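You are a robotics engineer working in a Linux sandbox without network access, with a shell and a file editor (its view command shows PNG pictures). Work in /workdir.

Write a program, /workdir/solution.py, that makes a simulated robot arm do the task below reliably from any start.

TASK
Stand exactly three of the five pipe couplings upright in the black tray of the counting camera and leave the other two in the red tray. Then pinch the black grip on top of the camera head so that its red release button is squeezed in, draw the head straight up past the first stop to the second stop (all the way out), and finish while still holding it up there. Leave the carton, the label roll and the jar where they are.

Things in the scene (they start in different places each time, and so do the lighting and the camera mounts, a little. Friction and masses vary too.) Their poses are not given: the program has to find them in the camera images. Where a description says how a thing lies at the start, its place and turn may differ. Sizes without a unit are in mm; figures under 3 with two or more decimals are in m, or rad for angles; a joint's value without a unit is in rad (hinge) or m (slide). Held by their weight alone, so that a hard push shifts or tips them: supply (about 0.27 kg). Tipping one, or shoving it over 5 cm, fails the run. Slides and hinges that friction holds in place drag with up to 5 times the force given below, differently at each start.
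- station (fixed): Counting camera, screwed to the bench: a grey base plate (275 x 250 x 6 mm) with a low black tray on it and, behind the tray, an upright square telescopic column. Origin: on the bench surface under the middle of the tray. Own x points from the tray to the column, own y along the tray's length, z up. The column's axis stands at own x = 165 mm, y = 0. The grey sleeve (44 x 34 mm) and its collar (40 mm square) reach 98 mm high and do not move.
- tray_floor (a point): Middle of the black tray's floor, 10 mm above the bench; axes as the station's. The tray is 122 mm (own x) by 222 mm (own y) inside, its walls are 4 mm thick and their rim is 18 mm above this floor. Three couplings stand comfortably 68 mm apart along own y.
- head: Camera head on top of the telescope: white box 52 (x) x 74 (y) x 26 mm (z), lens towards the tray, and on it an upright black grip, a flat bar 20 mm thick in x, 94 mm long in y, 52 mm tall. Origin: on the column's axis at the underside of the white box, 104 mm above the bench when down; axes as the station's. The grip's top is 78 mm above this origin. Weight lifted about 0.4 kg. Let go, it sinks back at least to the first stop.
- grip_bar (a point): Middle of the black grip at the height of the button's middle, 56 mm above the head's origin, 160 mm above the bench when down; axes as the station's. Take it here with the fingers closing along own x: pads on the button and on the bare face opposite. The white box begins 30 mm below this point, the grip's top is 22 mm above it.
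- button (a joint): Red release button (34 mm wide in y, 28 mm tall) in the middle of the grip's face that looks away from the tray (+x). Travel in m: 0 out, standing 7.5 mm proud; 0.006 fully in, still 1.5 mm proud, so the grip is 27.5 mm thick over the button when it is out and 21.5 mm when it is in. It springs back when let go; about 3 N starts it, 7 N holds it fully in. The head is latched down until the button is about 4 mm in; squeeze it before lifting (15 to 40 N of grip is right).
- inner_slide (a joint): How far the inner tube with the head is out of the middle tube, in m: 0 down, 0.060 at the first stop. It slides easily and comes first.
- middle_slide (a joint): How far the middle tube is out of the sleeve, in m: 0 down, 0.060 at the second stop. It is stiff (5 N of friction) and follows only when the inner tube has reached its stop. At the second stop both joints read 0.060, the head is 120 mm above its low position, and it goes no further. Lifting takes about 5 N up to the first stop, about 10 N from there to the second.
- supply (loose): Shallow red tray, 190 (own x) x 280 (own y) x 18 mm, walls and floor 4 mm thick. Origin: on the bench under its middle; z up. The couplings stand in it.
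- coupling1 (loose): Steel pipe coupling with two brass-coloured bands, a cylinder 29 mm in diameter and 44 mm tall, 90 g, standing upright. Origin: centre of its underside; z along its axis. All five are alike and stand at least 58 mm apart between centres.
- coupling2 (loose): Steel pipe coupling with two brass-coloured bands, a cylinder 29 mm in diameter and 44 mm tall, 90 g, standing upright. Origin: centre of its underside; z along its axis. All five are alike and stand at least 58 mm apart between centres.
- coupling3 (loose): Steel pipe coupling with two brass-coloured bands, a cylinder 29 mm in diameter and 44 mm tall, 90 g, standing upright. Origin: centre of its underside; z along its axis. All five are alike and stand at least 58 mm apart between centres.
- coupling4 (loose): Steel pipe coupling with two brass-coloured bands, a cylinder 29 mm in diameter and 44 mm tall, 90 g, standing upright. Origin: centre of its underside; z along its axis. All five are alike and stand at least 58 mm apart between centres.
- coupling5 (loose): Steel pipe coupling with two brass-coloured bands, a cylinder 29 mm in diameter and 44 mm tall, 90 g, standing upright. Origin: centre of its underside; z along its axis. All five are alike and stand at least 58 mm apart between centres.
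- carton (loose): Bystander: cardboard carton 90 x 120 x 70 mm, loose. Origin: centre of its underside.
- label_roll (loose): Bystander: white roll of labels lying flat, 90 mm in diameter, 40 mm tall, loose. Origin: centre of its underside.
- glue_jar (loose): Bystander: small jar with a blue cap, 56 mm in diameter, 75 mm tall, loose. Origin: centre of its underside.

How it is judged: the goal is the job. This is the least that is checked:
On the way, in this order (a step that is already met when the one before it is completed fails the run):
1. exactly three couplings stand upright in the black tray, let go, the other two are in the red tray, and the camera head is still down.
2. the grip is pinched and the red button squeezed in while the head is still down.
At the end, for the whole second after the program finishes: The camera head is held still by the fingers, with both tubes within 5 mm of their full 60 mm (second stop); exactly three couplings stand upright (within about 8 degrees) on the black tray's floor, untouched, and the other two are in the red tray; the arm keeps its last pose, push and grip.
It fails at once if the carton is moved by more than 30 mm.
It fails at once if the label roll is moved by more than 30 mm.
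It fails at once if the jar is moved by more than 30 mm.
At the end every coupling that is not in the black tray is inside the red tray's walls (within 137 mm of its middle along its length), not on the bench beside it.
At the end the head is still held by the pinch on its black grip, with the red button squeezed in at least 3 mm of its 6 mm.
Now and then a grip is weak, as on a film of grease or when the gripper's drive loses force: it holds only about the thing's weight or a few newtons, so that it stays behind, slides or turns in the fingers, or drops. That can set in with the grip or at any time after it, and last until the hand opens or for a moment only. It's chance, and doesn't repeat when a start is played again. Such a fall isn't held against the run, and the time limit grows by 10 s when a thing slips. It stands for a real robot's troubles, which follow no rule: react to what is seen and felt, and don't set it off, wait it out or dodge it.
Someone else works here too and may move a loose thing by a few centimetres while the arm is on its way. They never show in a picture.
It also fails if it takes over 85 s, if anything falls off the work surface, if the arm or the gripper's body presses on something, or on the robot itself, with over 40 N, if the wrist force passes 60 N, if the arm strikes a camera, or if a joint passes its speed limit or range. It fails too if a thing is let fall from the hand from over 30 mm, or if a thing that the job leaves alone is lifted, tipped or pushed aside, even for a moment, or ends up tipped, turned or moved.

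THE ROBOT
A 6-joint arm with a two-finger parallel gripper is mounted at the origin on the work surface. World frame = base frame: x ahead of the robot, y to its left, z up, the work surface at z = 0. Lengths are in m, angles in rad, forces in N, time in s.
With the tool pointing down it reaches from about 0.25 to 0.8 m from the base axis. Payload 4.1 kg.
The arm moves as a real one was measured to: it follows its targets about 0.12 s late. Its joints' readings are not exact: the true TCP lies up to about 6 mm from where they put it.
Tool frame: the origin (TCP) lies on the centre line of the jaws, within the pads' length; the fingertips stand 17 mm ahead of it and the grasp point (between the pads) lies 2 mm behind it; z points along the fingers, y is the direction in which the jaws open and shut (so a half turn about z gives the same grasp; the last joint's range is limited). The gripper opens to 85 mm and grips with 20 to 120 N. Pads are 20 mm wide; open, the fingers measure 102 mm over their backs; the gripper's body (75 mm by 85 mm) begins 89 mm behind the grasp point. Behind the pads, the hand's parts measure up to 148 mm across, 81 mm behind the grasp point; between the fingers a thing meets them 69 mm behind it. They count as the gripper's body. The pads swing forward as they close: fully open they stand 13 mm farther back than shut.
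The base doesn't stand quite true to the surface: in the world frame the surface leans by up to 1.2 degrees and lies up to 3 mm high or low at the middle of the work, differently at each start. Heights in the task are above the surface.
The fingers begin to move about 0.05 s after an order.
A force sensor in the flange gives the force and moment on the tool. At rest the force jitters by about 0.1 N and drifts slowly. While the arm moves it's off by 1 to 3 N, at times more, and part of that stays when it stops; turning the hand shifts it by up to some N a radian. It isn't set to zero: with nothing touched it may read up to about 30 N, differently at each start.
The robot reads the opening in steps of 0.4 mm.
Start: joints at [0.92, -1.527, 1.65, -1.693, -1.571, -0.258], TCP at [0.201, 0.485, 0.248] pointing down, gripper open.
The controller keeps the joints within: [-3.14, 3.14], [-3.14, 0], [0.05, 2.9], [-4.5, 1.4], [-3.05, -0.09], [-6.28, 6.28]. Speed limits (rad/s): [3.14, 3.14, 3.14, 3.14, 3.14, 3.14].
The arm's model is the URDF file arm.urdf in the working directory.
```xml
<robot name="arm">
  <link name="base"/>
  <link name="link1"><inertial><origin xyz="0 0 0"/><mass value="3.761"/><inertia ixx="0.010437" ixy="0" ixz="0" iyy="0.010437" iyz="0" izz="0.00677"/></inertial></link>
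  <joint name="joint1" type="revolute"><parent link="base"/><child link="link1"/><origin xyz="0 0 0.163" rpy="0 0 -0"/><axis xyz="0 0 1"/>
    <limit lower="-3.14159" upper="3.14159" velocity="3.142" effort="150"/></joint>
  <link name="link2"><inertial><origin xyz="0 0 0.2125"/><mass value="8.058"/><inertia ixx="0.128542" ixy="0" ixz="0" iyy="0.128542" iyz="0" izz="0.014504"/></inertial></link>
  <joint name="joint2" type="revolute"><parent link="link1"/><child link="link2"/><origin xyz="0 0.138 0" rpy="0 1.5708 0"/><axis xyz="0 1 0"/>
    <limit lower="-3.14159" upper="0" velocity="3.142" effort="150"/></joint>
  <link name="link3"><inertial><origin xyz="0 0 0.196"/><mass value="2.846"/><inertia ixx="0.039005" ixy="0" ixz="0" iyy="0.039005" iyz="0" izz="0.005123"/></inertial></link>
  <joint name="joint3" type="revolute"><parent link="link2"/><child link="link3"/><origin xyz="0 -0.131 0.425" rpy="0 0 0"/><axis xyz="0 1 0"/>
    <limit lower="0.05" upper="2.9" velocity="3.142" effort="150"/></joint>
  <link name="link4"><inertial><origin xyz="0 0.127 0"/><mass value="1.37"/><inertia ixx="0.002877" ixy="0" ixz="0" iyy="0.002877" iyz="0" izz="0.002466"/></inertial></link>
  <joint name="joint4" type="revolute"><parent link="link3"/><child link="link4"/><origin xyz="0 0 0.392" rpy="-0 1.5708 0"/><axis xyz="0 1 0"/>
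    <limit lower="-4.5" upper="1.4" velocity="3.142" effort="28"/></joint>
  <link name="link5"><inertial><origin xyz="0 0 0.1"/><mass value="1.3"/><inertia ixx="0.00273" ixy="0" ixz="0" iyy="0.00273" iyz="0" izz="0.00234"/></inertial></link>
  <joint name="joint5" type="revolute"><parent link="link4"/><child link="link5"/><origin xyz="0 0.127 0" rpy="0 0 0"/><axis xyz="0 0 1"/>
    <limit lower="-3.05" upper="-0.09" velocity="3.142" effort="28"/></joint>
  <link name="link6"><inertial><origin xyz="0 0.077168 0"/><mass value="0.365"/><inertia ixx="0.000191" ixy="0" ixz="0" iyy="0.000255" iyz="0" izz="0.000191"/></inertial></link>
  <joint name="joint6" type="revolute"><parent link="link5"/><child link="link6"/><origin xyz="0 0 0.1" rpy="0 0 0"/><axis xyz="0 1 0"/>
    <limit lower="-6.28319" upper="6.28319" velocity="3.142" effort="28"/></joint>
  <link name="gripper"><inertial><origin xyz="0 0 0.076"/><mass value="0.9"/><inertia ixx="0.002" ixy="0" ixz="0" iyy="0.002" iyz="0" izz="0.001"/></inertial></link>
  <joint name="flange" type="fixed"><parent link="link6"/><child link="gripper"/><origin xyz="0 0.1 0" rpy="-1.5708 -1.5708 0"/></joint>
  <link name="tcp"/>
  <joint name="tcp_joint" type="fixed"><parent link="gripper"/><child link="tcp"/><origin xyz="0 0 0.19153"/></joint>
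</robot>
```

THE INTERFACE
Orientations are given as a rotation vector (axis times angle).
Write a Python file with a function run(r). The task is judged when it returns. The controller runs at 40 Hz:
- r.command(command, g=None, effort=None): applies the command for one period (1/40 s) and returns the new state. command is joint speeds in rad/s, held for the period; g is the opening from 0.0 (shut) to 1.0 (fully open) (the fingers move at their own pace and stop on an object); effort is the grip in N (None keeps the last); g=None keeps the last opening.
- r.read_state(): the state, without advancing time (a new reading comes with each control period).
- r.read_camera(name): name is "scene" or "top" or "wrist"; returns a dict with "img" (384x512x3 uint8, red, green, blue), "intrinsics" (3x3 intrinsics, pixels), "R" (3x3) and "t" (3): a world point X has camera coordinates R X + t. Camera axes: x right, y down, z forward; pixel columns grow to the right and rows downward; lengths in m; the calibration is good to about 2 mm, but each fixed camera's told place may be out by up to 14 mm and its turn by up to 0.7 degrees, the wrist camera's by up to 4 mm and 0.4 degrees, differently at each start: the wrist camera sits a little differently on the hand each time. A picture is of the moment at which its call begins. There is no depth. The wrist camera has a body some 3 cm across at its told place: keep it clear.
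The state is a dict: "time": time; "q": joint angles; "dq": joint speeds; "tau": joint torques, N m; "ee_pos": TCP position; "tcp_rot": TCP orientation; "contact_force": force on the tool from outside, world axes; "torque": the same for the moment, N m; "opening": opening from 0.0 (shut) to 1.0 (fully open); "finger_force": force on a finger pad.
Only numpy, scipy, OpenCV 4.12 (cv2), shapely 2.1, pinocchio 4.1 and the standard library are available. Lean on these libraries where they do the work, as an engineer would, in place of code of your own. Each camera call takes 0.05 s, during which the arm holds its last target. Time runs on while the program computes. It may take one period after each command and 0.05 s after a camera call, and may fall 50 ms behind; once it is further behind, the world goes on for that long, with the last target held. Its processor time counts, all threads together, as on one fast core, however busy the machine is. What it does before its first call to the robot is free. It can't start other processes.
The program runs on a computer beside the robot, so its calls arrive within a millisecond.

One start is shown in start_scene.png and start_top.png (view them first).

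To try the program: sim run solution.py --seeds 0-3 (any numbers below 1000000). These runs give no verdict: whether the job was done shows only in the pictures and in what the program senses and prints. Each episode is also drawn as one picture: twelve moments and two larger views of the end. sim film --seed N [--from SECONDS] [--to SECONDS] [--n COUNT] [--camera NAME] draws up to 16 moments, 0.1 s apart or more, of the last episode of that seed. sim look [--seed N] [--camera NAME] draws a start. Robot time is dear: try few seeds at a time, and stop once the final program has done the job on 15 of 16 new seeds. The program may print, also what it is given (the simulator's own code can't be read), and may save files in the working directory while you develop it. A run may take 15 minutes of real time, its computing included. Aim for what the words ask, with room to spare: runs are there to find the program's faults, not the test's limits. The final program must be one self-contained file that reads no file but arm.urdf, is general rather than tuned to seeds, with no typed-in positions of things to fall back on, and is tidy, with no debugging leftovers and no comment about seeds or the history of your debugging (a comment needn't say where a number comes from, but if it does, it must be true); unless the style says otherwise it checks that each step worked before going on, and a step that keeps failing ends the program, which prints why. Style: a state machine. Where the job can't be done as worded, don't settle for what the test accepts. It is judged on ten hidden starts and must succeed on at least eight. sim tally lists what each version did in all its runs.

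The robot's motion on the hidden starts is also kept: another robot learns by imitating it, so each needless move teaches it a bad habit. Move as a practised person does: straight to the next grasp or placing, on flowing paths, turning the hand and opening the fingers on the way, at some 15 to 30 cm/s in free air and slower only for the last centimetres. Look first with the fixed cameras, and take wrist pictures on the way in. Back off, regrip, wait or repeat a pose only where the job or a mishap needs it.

View /workdir/start_scene.png

View /workdir/start_top.png

```bash
cd /workdir; ls -la; sim --help; nproc; python3 -V; python3 -c "import matplotlib; print('mpl')"
```

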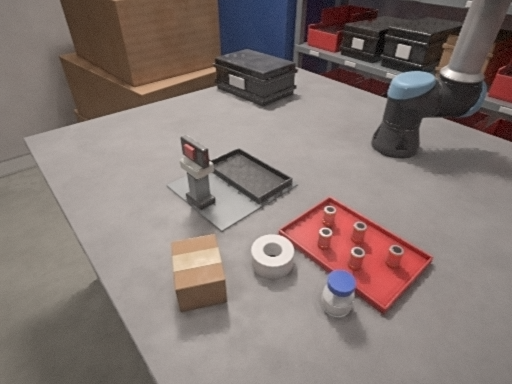

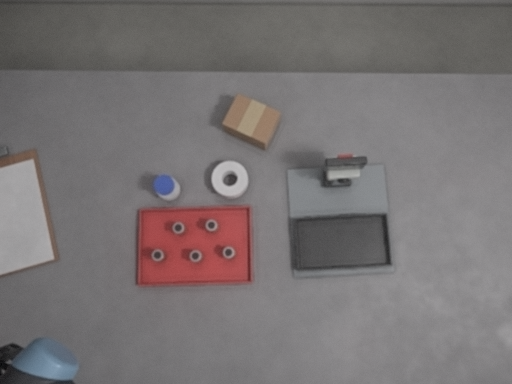

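```text
total 492
drwxr-xr-x  3 agent agent   4096 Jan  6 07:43 .
drwxr-xr-x 23 root  root    4096 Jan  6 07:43 ..
-rw-r--r--  1 agent agent   2854 Jan  1  1970 arm.urdf
drwxr-xr-x  2 agent agent   4096 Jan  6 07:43 pics
-rw-r--r--  1 agent agent 265900 Jan  1  1970 start_scene.png
-rw-r--r--  1 agent agent 217435 Jan  1  1970 start_top.png
usage: sim [-h] {run,look,film,tally} ...

positional arguments:
  {run,look,film,tally}

options:
  -h, --help            show this help message and exit
4
Python 3.13.15
Traceback (most recent call last):
  File "<string>", line 1, in <module>
    import matplotlib; print('mpl')
    ^^^^^^^^^^^^^^^^^
ModuleNotFoundError: No module named 'matplotlib'
```

```bash
cd /workdir; ls pics; for c in run look film tally; do sim $c --help; done; cat arm.urdf | head -5; python3 -c "import cv2, scipy, numpy, pinocchio; print(cv2.__version__, scipy.__version__, numpy.__version__)"
```

```text
usage: sim run [-h] [--seeds SEEDS] [--film] program

positional arguments:
  program

options:
  -h, --help     show this help message and exit
  --seeds SEEDS
  --film
usage: sim look [-h] [--seed SEED] [--camera CAMERA]

options:
  -h, --help       show this help message and exit
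  --seed SEED
  --camera CAMERA
usage: sim film [-h] [--seed SEED] [--from START] [--to STOP] [--n N]
                [--camera CAMERA]

options:
  -h, --help       show this help message and exit
  --seed SEED
  --from START
  --to STOP
  --n N
  --camera CAMERA
usage: sim tally [-h] [program]

positional arguments:
  program

options:
  -h, --help  show this help message and exit
<robot name="arm">
  <link name="base"/>
  <link name="link1"><inertial><origin xyz="0 0 0"/><mass value="3.761"/><inertia ixx="0.010437" ixy="0" ixz="0" iyy="0.010437" iyz="0" izz="0.00677"/></inertial></link>
  <joint name="joint1" type="revolute"><parent link="base"/><child link="link1"/><origin xyz="0 0 0.163" rpy="0 0 -0"/><axis xyz="0 0 1"/>
    <limit lower="-3.14159" upper="3.14159" velocity="3.142" effort="150"/></joint>
4.12.0 1.16.1 2.3.5
```

```bash
cd /workdir; mkdir -p dev data; cat > dev/probe.py <<'E'
import numpy as np, pickle, os, time
def run(r):
    s=r.read_state()
    d={'state':s}
    for n in ('top','scene','wrist'):
        d[n]=r.read_camera(n)
    k=0
    while os.path.exists(f'/workdir/data/start{k}.pkl'): k+=1
    pickle.dump(d,open(f'/workdir/data/start{k}.pkl','wb'))
    np.set_printoptions(precision=4,suppress=True)
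    print(k,s)
    for n in ('top','scene','wrist'):
        c=d[n]; print(n,c['intrinsics'].ravel(),-c['R'].T@c['t'],c['R'].ravel())
E
time sim run dev/probe.py --seeds 0-7; ls data pics
```

```text
seed 0: ran (1.45 s)
  peaks (forces smoothed over 0.04 s; joint_speed as a share of its limit): {'wrist_N': 0.03, 'joint_speed': 0.0}
  printed:
    2 {'time': 0.0, 'q': array([ 0.9199, -1.5271,  1.6496, -1.6932, -1.5708, -0.2581]), 'dq': array([ 0.002 , -0.0011, -0.0037, -0.0014, -0.0034, -0.0001]), 'tau': array([  0.0024, -25.3638, -22.8811,  -2.5556,  -0.0245,   0.0244]), 'ee_pos': array([0.201 , 0.485 , 0.2482]), 'tcp_rot': array([ 2.6122,  1.7452, -0.0002]), 'contact_force': array([  8.8379,  17.1278, -28.6981]), 'torque': array([ 0.4174, -0.5231, -0.1826]), 'finger_force': 0.0, 'opening': 1.001592505854801}
    top [493.8135   0.     263.2295   0.     493.8135 189.1452   0.       0.
       1.    ] [ 0.3922 -0.0036  1.2407] [-0.032  -0.9994 -0.0138 -0.98    0.0341 -0.1958  0.1962  0.0073 -0.9805]
    scene [334.0114   0.     257.1044   0.     334.0114 189.6364   0.       0.
       1.    ] [0.9788 0.4537 0.5985] [-0.7619  0.6473  0.0218  0.403   0.5002 -0.7665 -0.5071 -0.5752 -0.6419]
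    wrist [320.5113   0.     254.3065   0.     320.5113 192.5325   0.       0.
       1.    ] [0.2302 0.5539 0.421 ] [ 0.924  -0.3823  0.0007 -0.3702 -0.8941  0.2522 -0.0958 -0.2333 -0.9677]
seed 1: ran (1.45 s)
  peaks (forces smoothed over 0.04 s; joint_speed as a share of its limit): {'wrist_N': 0.02, 'joint_speed': 0.0}
  printed:
    3 {'time': 0.0, 'q': array([ 0.9199, -1.5271,  1.6496, -1.6932, -1.5708, -0.2581]), 'dq': array([-0.0007,  0.0007, -0.0036,  0.0008,  0.0042,  0.003 ]), 'tau': array([ -0.442 , -24.6469, -22.9344,  -2.5794,   0.0336,   0.0568]), 'ee_pos': array([0.201 , 0.485 , 0.2482]), 'tcp_rot': array([ 2.6122,  1.7452, -0.0002]), 'contact_force': array([  2.5897, -16.2277,  -7.3975]), 'torque': array([-0.1705,  0.0707, -0.2   ]), 'finger_force': 0.0, 'opening': 1.001592505854801}
    top [493.8135   0.     263.2295   0.     493.8135 189.1452   0.       0.
       1.    ] [0.3852 0.0251 1.2565] [-0.0409 -0.9991 -0.0128 -0.9811  0.0426 -0.1886  0.1889  0.0048 -0.982 ]
    scene [334.0114   0.     257.1044   0.     334.0114 189.6364   0.       0.
       1.    ] [0.9938 0.4419 0.5381] [-0.7379  0.6746  0.0194  0.4039  0.4644 -0.7881 -0.5407 -0.5738 -0.6152]
    wrist [320.5113   0.     254.3065   0.     320.5113 192.5325   0.       0.
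       1.    ] [0.2302 0.5539 0.421 ] [ 0.924  -0.3823  0.0007 -0.3702 -0.8941  0.2522 -0.0958 -0.2333 -0.9677]
seed 2: ran (1.45 s)
  peaks (forces smoothed over 0.04 s; joint_speed as a share of its limit): {'wrist_N': 0.02, 'joint_speed': 0.0}
  printed:
    1 {'time': 0.0, 'q': array([ 0.9199, -1.5271,  1.6496, -1.6932, -1.5708, -0.2581]), 'dq': array([-0.0012, -0.0016,  0.0024,  0.0015,  0.0021, -0.003 ]), 'tau': array([  0.1125, -25.6805, -22.863 ,  -2.5489,  -0.0166,  -0.044 ]), 'ee_pos': array([0.2009, 0.485 , 0.2482]), 'tcp_rot': array([ 2.6122,  1.7452, -0.0002]), 'contact_force': array([ -0.6595,  -6.2666, -24.6011]), 'torque': array([ 0.2271,  0.3292, -0.0885]), 'finger_force': 0.0, 'opening': 1.001592505854801}
    top [493.8135   0.     263.2295   0.     493.8135 189.1452   0.       0.
       1.    ] [0.3784 0.0193 1.2658] [-0.111  -0.9937 -0.0141 -0.972   0.1115 -0.207   0.2073 -0.0093 -0.9782]
    scene [334.0114   0.     257.1044   0.     334.0114 189.6364   0.       0.
       1.    ] [0.9933 0.465  0.576 ] [-0.7594  0.6505 -0.0096  0.4154  0.4734 -0.7768 -0.5008 -0.5939 -0.6297]
    wrist [320.5113   0.     254.3065   0.     320.5113 192.5325   0.       0.
       1.    ] [0.2303 0.5539 0.421 ] [ 0.924  -0.3823  0.0007 -0.3702 -0.8941  0.2522 -0.0958 -0.2333 -0.9677]
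seed 3: ran (1.45 s)
  peaks (forces smoothed over 0.04 s; joint_speed as a share of its limit): {'wrist_N': 0.03, 'joint_speed': 0.0}
  printed:
    0 {'time': 0.0, 'q': array([ 0.9199, -1.5271,  1.6496, -1.6932, -1.5708, -0.2581]), 'dq': array([-0.002 ,  0.0019,  0.0006,  0.0021, -0.0007, -0.0022]), 'tau': array([  0.5692, -25.9067, -22.8599,  -2.4747,   0.0426,  -0.0087]), 'ee_pos': array([0.2009, 0.485 , 0.2482]), 'tcp_rot': array([ 2.6122,  1.7452, -0.0002]), 'contact_force': array([ 8.0538, -0.083 ,  0.6533]), 'torque': array([-0.0045, -0.1052, -0.0487]), 'finger_force': 0.0, 'opening': 1.001592505854801}
    top [493.8135   0.     263.2295   0.     493.8135 189.1452   0.       0.
       1.    ] [0.3699 0.0133 1.2595] [ 0.0235 -0.9997 -0.0071 -0.9815 -0.0217 -0.1903  0.1901  0.0114 -0.9817]
    scene [334.0114   0.     257.1044   0.     334.0114 189.6364   0.       0.
       1.    ] [0.9857 0.456  0.5786] [-0.7546  0.6558 -0.0203  0.4306  0.4716 -0.7695 -0.4951 -0.5894 -0.6383]
    wrist [320.5113   0.     254.3065   0.     320.5113 192.5325   0.       0.
       1.    ] [0.2302 0.5539 0.421 ] [ 0.924  -0.3823  0.0007 -0.3702 -0.8941  0.2522 -0.0958 -0.2333 -0.9677]
seed 4: ran (1.45 s)
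  peaks (forces smoothed over 0.04 s; joint_speed as a share of its limit): {'wrist_N': 0.01, 'joint_speed': 0.0}
  printed:
    5 {'time': 0.0, 'q': array([ 0.9199, -1.5271,  1.6496, -1.6932, -1.5708, -0.2581]), 'dq': array([-0.0003,  0.0009, -0.0004, -0.0026, -0.0014,  0.0007]), 'tau': array([ -0.3158, -24.789 , -22.9787,  -2.5641,  -0.0738,  -0.0334]), 'ee_pos': array([0.201 , 0.485 , 0.2482]), 'tcp_rot': array([ 2.6122,  1.7452, -0.0002]), 'contact_force': array([-19.9867,  -1.6256,  -6.0721]), 'torque': array([ 0.0212,  0.6201, -0.2197]), 'finger_force': 0.0, 'opening': 1.001592505854801}
    top [493.8135   0.     263.2295   0.     493.8135 189.1452   0.       0.
       1.    ] [0.3818 0.0139 1.2584] [ 0.0852 -0.9964  0.0047 -0.9773 -0.0845 -0.1944  0.1941  0.0119 -0.9809]
    scene [334.0114   0.     257.1044   0.     334.0114 189.6364   0.       0.
       1.    ] [1.0006 0.484  0.574 ] [-0.7364  0.6766  0.0028  0.4012  0.4399 -0.8035 -0.5448 -0.5905 -0.5953]
    wrist [320.5113   0.     254.3065   0.     320.5113 192.5325   0.       0.
       1.    ] [0.2302 0.5539 0.421 ] [ 0.924  -0.3823  0.0007 -0.3702 -0.8941  0.2522 -0.0958 -0.2333 -0.9677]
seed 5: ran (1.45 s)
  peaks (forces smoothed over 0.04 s; joint_speed as a share of its limit): {'wrist_N': 0.02, 'joint_speed': 0.0}
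  printed:
    4 {'time': 0.0, 'q': array([ 0.9199, -1.5271,  1.6496, -1.6932, -1.5708, -0.2581]), 'dq': array([ 0.0012,  0.0042, -0.0016, -0.0035,  0.0021, -0.0005]), 'tau': array([ -0.0164, -25.8501, -22.9357,  -2.496 ,  -0.0961,   0.0284]), 'ee_pos': array([0.2009, 0.485 , 0.2482]), 'tcp_rot': array([ 2.6122,  1.7452, -0.0002]), 'contact_force': array([  3.9782, -20.1671,  -3.922 ]), 'torque': array([-1.2102, -0.4041,  0.8403]), 'finger_force': 0.0, 'opening': 1.001592505854801}
    top [493.8135   0.     263.2295   0.     493.8135 189.1452   0.       0.
       1.    ] [0.379  0.0116 1.242 ] [-0.0214 -0.9998 -0.0007 -0.9808  0.0211 -0.194   0.194  -0.0034 -0.981 ]
    scene [334.0114   0.     257.1044   0.     334.0114 189.6364   0.       0.
       1.    ] [0.9889 0.4433 0.58  ] [-0.7823  0.6221  0.0305  0.3722  0.5062 -0.778  -0.4995 -0.5973 -0.6275]
    wrist [320.5113   0.     254.3065   0.     320.5113 192.5325   0.       0.
       1.    ] [0.2303 0.5539 0.421 ] [ 0.924  -0.3823  0.0007 -0.3702 -0.8941  0.2522 -0.0958 -0.2333 -0.9677]
seed 6: ran (1.45 s)
  peaks (forces smoothed over 0.04 s; joint_speed as a share of its limit): {'wrist_N': 0.01, 'joint_speed': 0.0}
  printed:
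    6 {'time': 0.0, 'q': array([ 0.9199, -1.5271,  1.6496, -1.6932, -1.5708, -0.2581]), 'dq': array([-0.0019,  0.0035, -0.0002, -0.0017, -0.0018,  0.0012]), 'tau': array([ -0.4242, -24.96  , -22.9509,  -2.5003,   0.0287,   0.0273]), 'ee_pos': array([0.201 , 0.485 , 0.2482]), 'tcp_rot': array([ 2.6122,  1.7452, -0.0001]), 'contact_force': array([-8.999 , 22.748 ,  2.5439]), 'torque': array([0.5906, 0.2124, 0.1201]), 'finger_force': 0.0, 'opening': 1.001592505854801}
    top [493.8135   0.     263.2295   0.     493.8135 189.1452   0.       0.
       1.    ] [0.42   0.0046 1.256 ] [ 0.0158 -0.9999  0.0041 -0.9853 -0.0163 -0.17    0.1701 -0.0014 -0.9854]
    scene [334.0114   0.     257.1044   0.     334.0114 189.6364   0.       0.
       1.    ] [0.9904 0.4593 0.581 ] [-0.7539  0.6569  0.0126  0.4075  0.4825 -0.7753 -0.5154 -0.5794 -0.6314]
    wrist [320.5113   0.     254.3065   0.     320.5113 192.5325   0.       0.
       1.    ] [0.2302 0.5539 0.421 ] [ 0.924  -0.3823  0.0007 -0.3702 -0.8941  0.2522 -0.0958 -0.2333 -0.9677]
seed 7: ran (1.45 s)
  peaks (forces smoothed over 0.04 s; joint_speed as a share of its limit): {'wrist_N': 0.03, 'joint_speed': 0.0}
  printed:
    7 {'time': 0.0, 'q': array([ 0.9199, -1.5271,  1.6496, -1.6932, -1.5708, -0.2581]), 'dq': array([-0.0014,  0.0003,  0.0002,  0.0002,  0.0033, -0.0025]), 'tau': array([  0.27  , -25.883 , -22.8913,  -2.4001,  -0.0578,  -0.0848]), 'ee_pos': array([0.201 , 0.485 , 0.2482]), 'tcp_rot': array([ 2.6122,  1.7452, -0.0001]), 'contact_force': array([  4.772 , -15.9847,   1.7868]), 'torque': array([-0.3362, -0.1054, -0.0004]), 'finger_force': 0.0, 'opening': 1.001592505854801}
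    top [493.8135   0.     263.2295   0.     493.8135 189.1452   0.       0.
       1.    ] [ 0.3476 -0.01    1.2376] [ 0.1152 -0.9933 -0.0075 -0.9674 -0.1105 -0.2277  0.2253  0.0335 -0.9737]
    scene [334.0114   0.     257.1044   0.     334.0114 189.6364   0.       0.
       1.    ] [0.9655 0.4408 0.5588] [-0.7584  0.6517 -0.0112  0.4136  0.468  -0.781  -0.5037 -0.5969 -0.6245]
    wrist [320.5113   0.     254.3065   0.     320.5113 192.5325   0.       0.
       1.    ] [0.2302 0.5539 0.421 ] [ 0.924  -0.3823  0.0007 -0.3702 -0.8941  0.2522 -0.0958 -0.2333 -0.9677]
8 run
data:
start0.pkl
start1.pkl
start2.pkl
start3.pkl
start4.pkl
start5.pkl
start6.pkl
start7.pkl

pics:

real	0m8.729s
user	0m0.026s
sys	0m0.012s
```

```bash
cd /workdir; cat > dev/m.py <<'E'
import pickle,cv2,numpy as np
for n in ('top','scene','wrist'):
    ims=[pickle.load(open(f'data/start{k}.pkl','rb'))[n]['img'][...,::-1] for k in range(8)]+[np.zeros((384,512,3),np.uint8)]
    cv2.imwrite(f'pics/m_{n}.png',np.vstack([np.hstack(ims[i*3:i*3+3]) for i in range(3)]))
E
python3 dev/m.py
```

View /workdir/pics/m_top.png

View /workdir/pics/m_scene.png

View /workdir/pics/m_wrist.png

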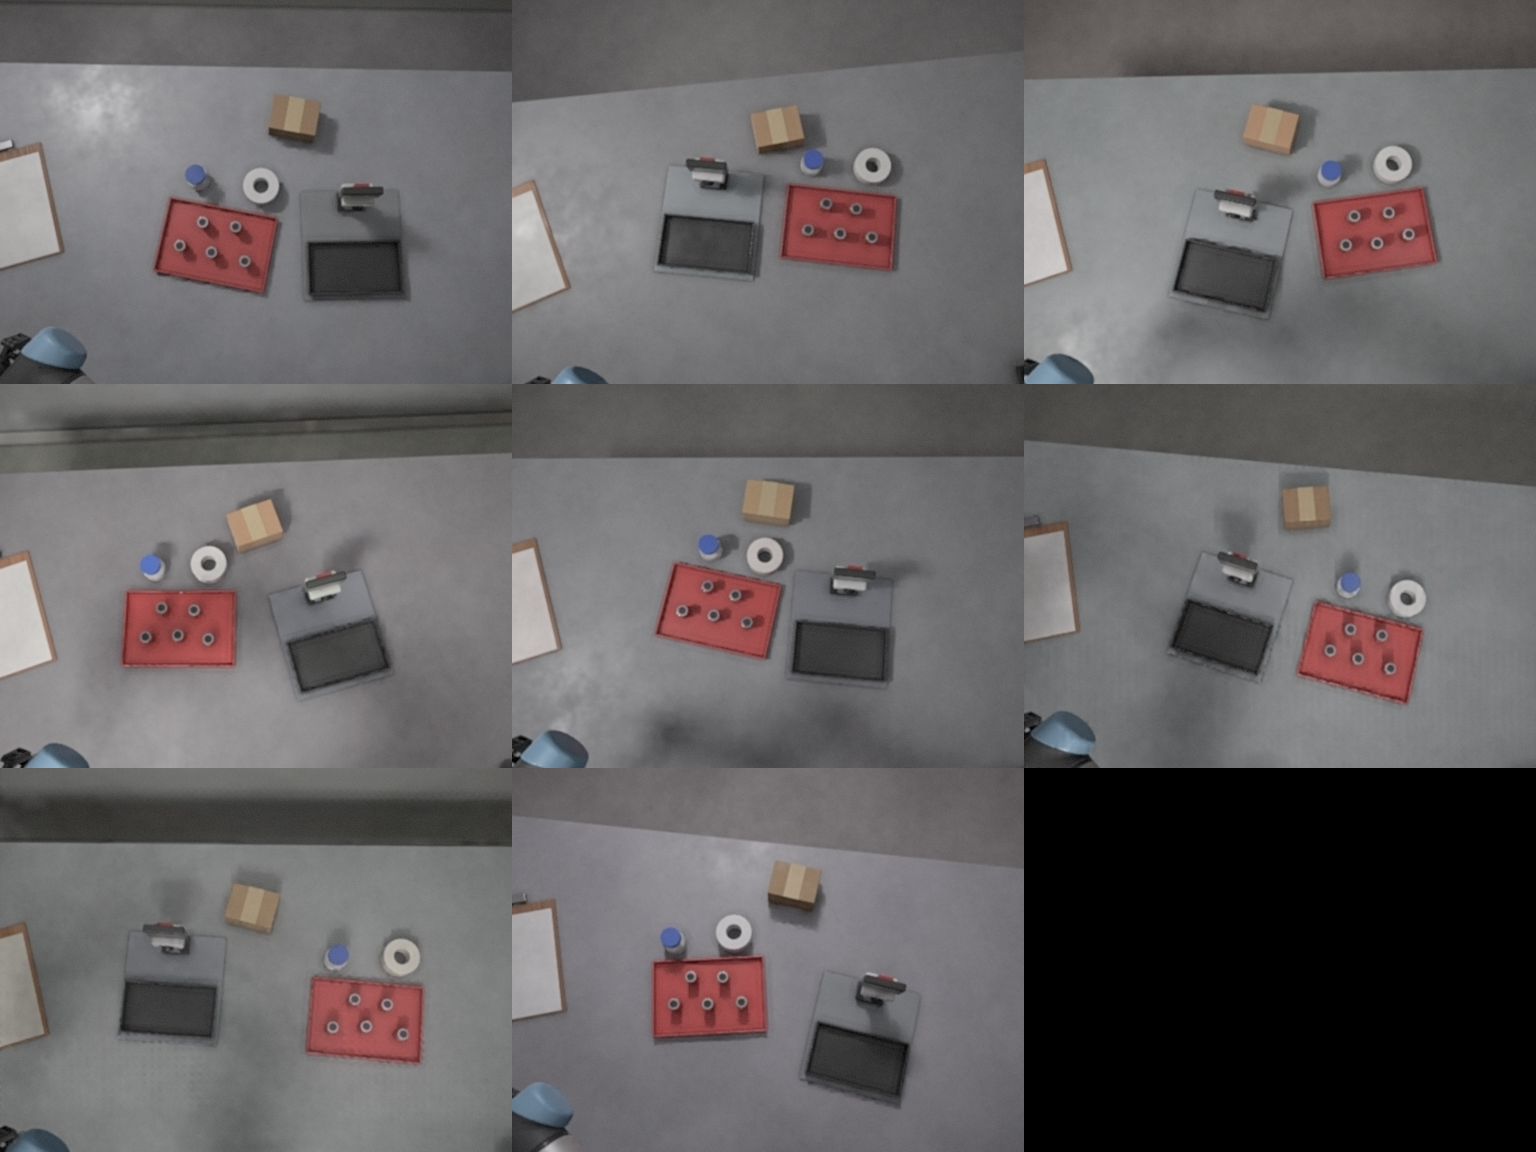

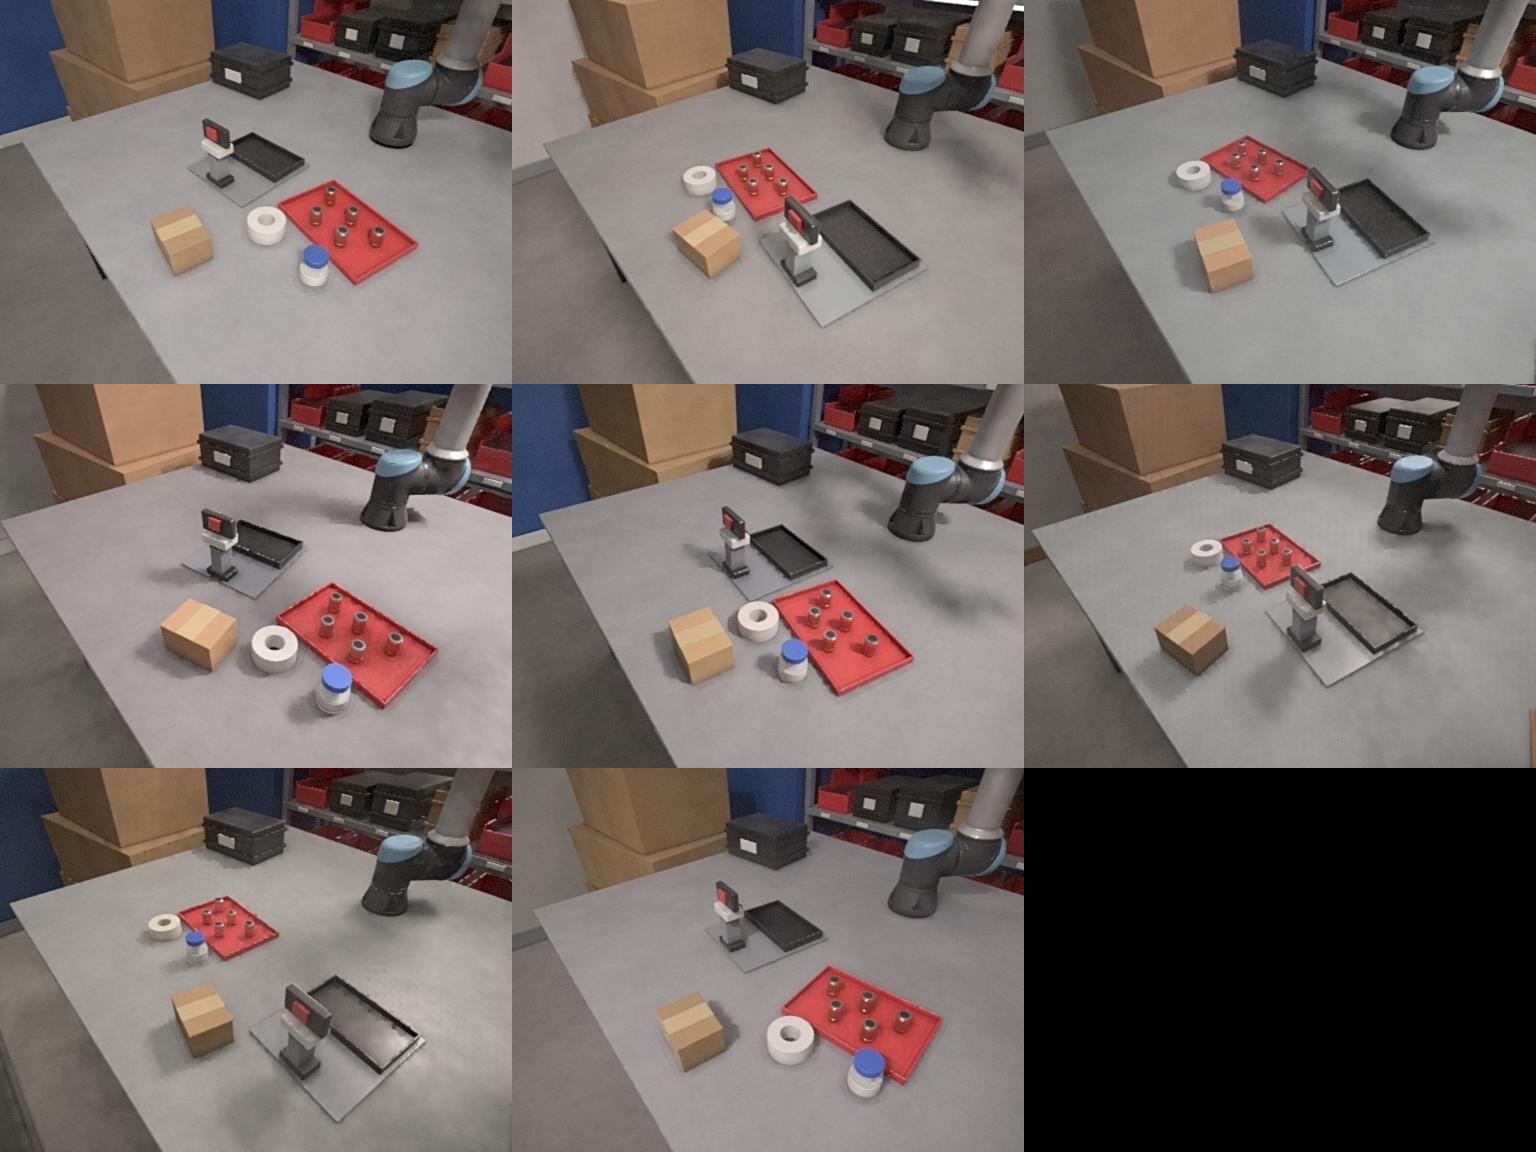

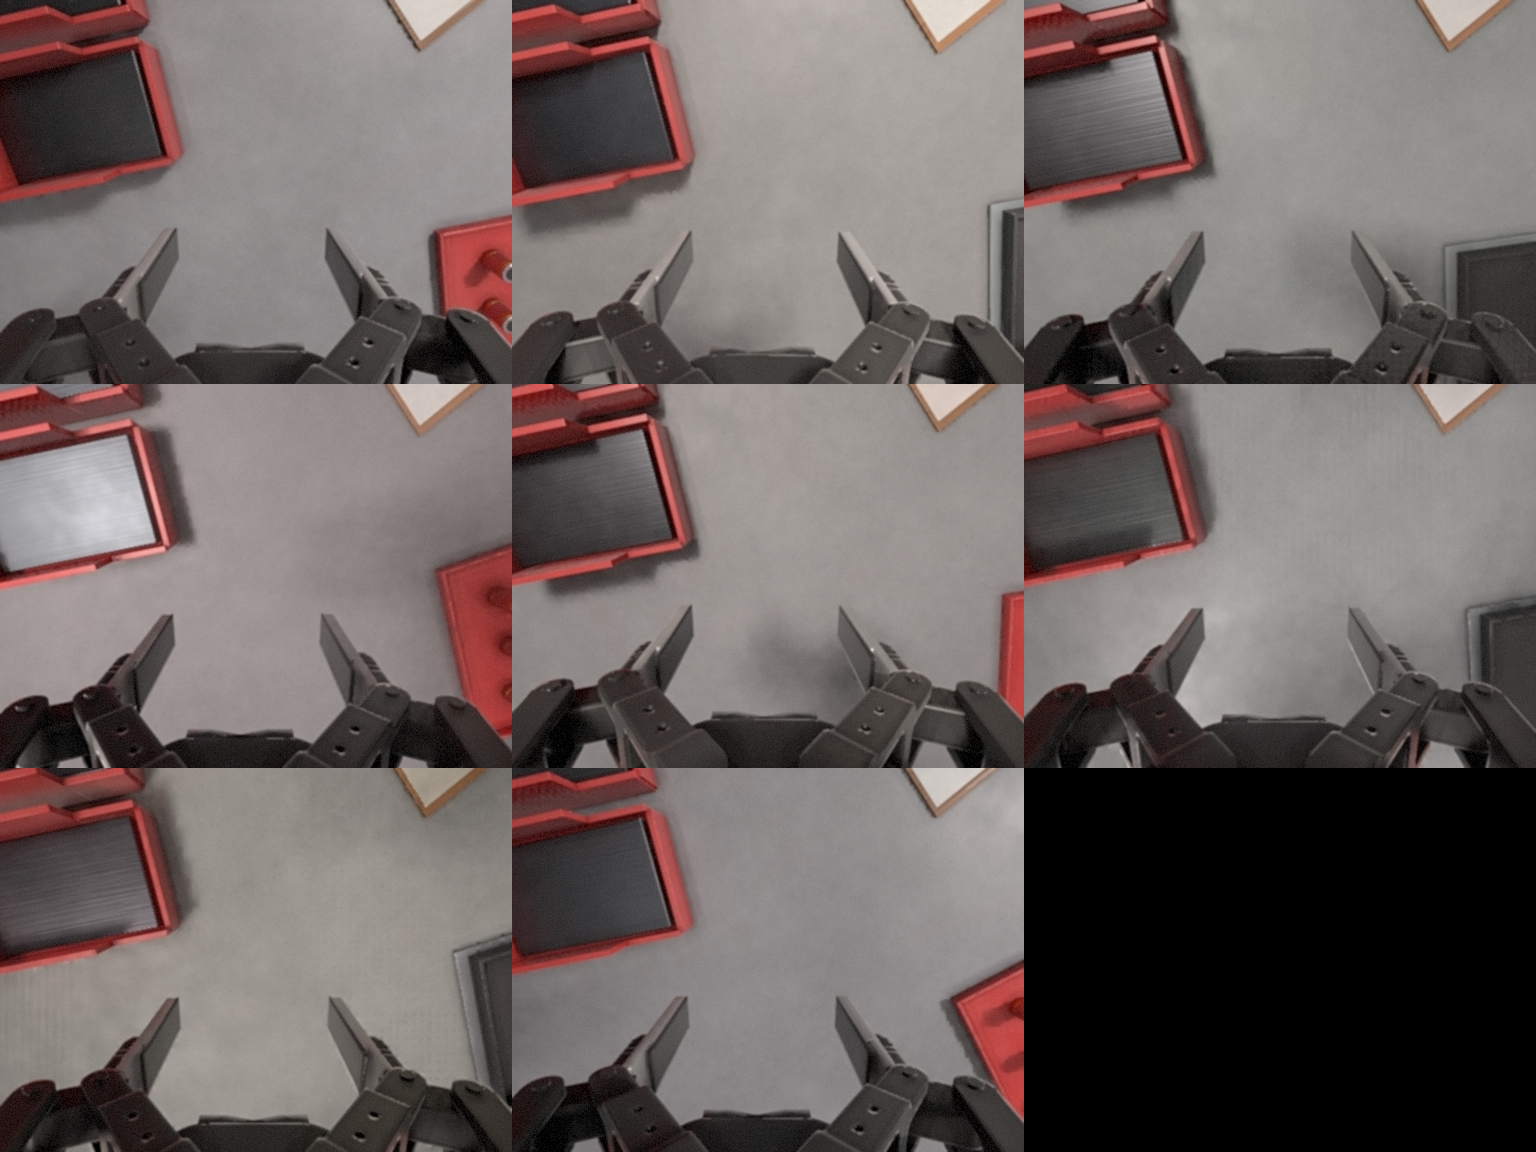

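```bash
cd /workdir; cat > dev/probe2.py <<'E'
import numpy as np, pickle, os, time, cv2, pinocchio as pin
M=pin.buildModelFromUrdf('/workdir/arm.urdf'); D=M.createData(); F=M.getFrameId('tcp')
def rot(y): c,s=np.cos(y),np.sin(y); return np.array([[c,s,0],[s,-c,0],[0,0,-1.]])
def ik(q,p,y):
    q=q.copy()
    for _ in range(4):
        pin.framesForwardKinematics(M,D,q); T=D.oMf[F]
        e=np.r_[p-T.translation,pin.log3(rot(y)@T.rotation.T)]
        q+=np.linalg.solve(pin.computeFrameJacobian(M,D,q,F,pin.LOCAL_WORLD_ALIGNED),e)
    return q
def back(c,uv,z):
    o=-c['R'].T@c['t']; d=c['R'].T@np.linalg.solve(c['intrinsics'],np.r_[uv,1]); return o+d*(z-o[2])/d[2]
def run(r):
    s=r.read_state(); top=r.read_camera('top'); im=top['img'].astype(int)
    def blob(m):
        n,l,st,ce=cv2.connectedComponentsWithStats(m.astype(np.uint8)); 
        ok=[i for i in range(1,n) if 100<ce[i][0]<450 and 140<ce[i][1]<330]
        return ce[max(ok,key=lambda i:st[i,4])]
    red=back(top,blob(im[...,0]>1.6*im[...,1]),0.01); g=im.max(2); blk=back(top,blob(g<0.62*np.median(g)),0.02)
    print(red,blk)
    log=[];pics=[]; S={'q':s['q'].copy(),'p':np.r_[s['ee_pos'],np.radians(67.5)],'s':s}
    def snap(n='wrist'):
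        st=r.read_state(); c=r.read_camera(n); pics.append((n,st,c,r.read_state()))
    def go(p,T,g=None,shots=(),comp=False):
        p0=S['p'];n=int(T*40)
        i=0
        while i<n:
            i+=1
            if comp and i in shots: i+=1; sh=True
            else: sh=i in shots
            u=i/n;x=p0+(np.array(p)-p0)*(10*u**3-15*u**4+6*u**5)
            q=ik(S['q'],x[:3],x[3]); s=r.command((q-S['q'])*40,g); S['q']=q; log.append((s,q,x,g))
            if sh:
                snap()
                if comp: i+=1
        S['p']=np.array(p)
    Y=np.pi/2
    snap()
    go([red[0]-.03,red[1],.2,Y],2,None,(30,50,65)); go(S['p'],.4); snap()
    go([red[0]-.03,red[1],.12,Y],.8,.65); go(S['p'],.4); snap();snap('top');snap('scene')
    go([red[0]-.03,red[1],.085,Y],.6); go(S['p'],.3); snap()
    go(S['p'],.8,0.0); snap(); go(S['p'],.8,.34); snap();go(S['p'],.6,.65)
    go([red[0]-.03,red[1],.12,Y],.6)
    go([blk[0],blk[1],.12,Y],2,None,(30,50),True); go(S['p'],.4); snap();snap('top');snap('scene')
    go([blk[0],blk[1],.26,Y],.8); go(S['p'],.4); snap()
    go([blk[0]+.08,blk[1],.26,Y],.8); go(S['p'],.4); snap()
    go([blk[0]+.165,blk[1],.24,Y],.8); go(S['p'],.4); snap();snap('top');snap('scene')
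    k=0
    while os.path.exists(f'/workdir/data/p{k}.pkl'): k+=1
    pickle.dump((top,log,pics),open(f'/workdir/data/p{k}.pkl','wb'))
E
sim run dev/probe2.py --seeds 0-1; cat > dev/m2.py <<'E'
import pickle,cv2,numpy as np,sys
top,log,pics=pickle.load(open(f'data/p{sys.argv[1]}.pkl','rb'))
ims=[c['img'][...,::-1] for n,_,c,_ in pics]
while len(ims)%4: ims.append(0*ims[0])
cv2.imwrite(f'pics/m.png',np.vstack([np.hstack(ims[i:i+4]) for i in range(0,len(ims),4)]))
E
python3 dev/m2.py 0; ls pics
```

View /workdir/pics/m.png

```text
seed 0: ran (15.6 s)
  peaks (forces smoothed over 0.04 s; joint_speed as a share of its limit): {'wrist_N': 4.69, 'joint_speed': 0.7}
  printed:
    [ 0.52008814 -0.20628056  0.01      ] [0.42481803 0.14525822 0.02      ]
seed 1: ran (15.6 s)
  peaks (forces smoothed over 0.04 s; joint_speed as a share of its limit): {'wrist_N': 2.7, 'joint_speed': 0.32}
  printed:
    [0.49252278 0.24874894 0.01      ] [ 0.41038384 -0.14713486  0.02      ]
seed 0 drawn, picture: /workdir/pics/film_10_0.png
seed 1 drawn, picture: /workdir/pics/film_10_1.png
2 run
film_10_0.png
film_10_1.png
m.png
m_scene.png
m_top.png
m_wrist.png
```

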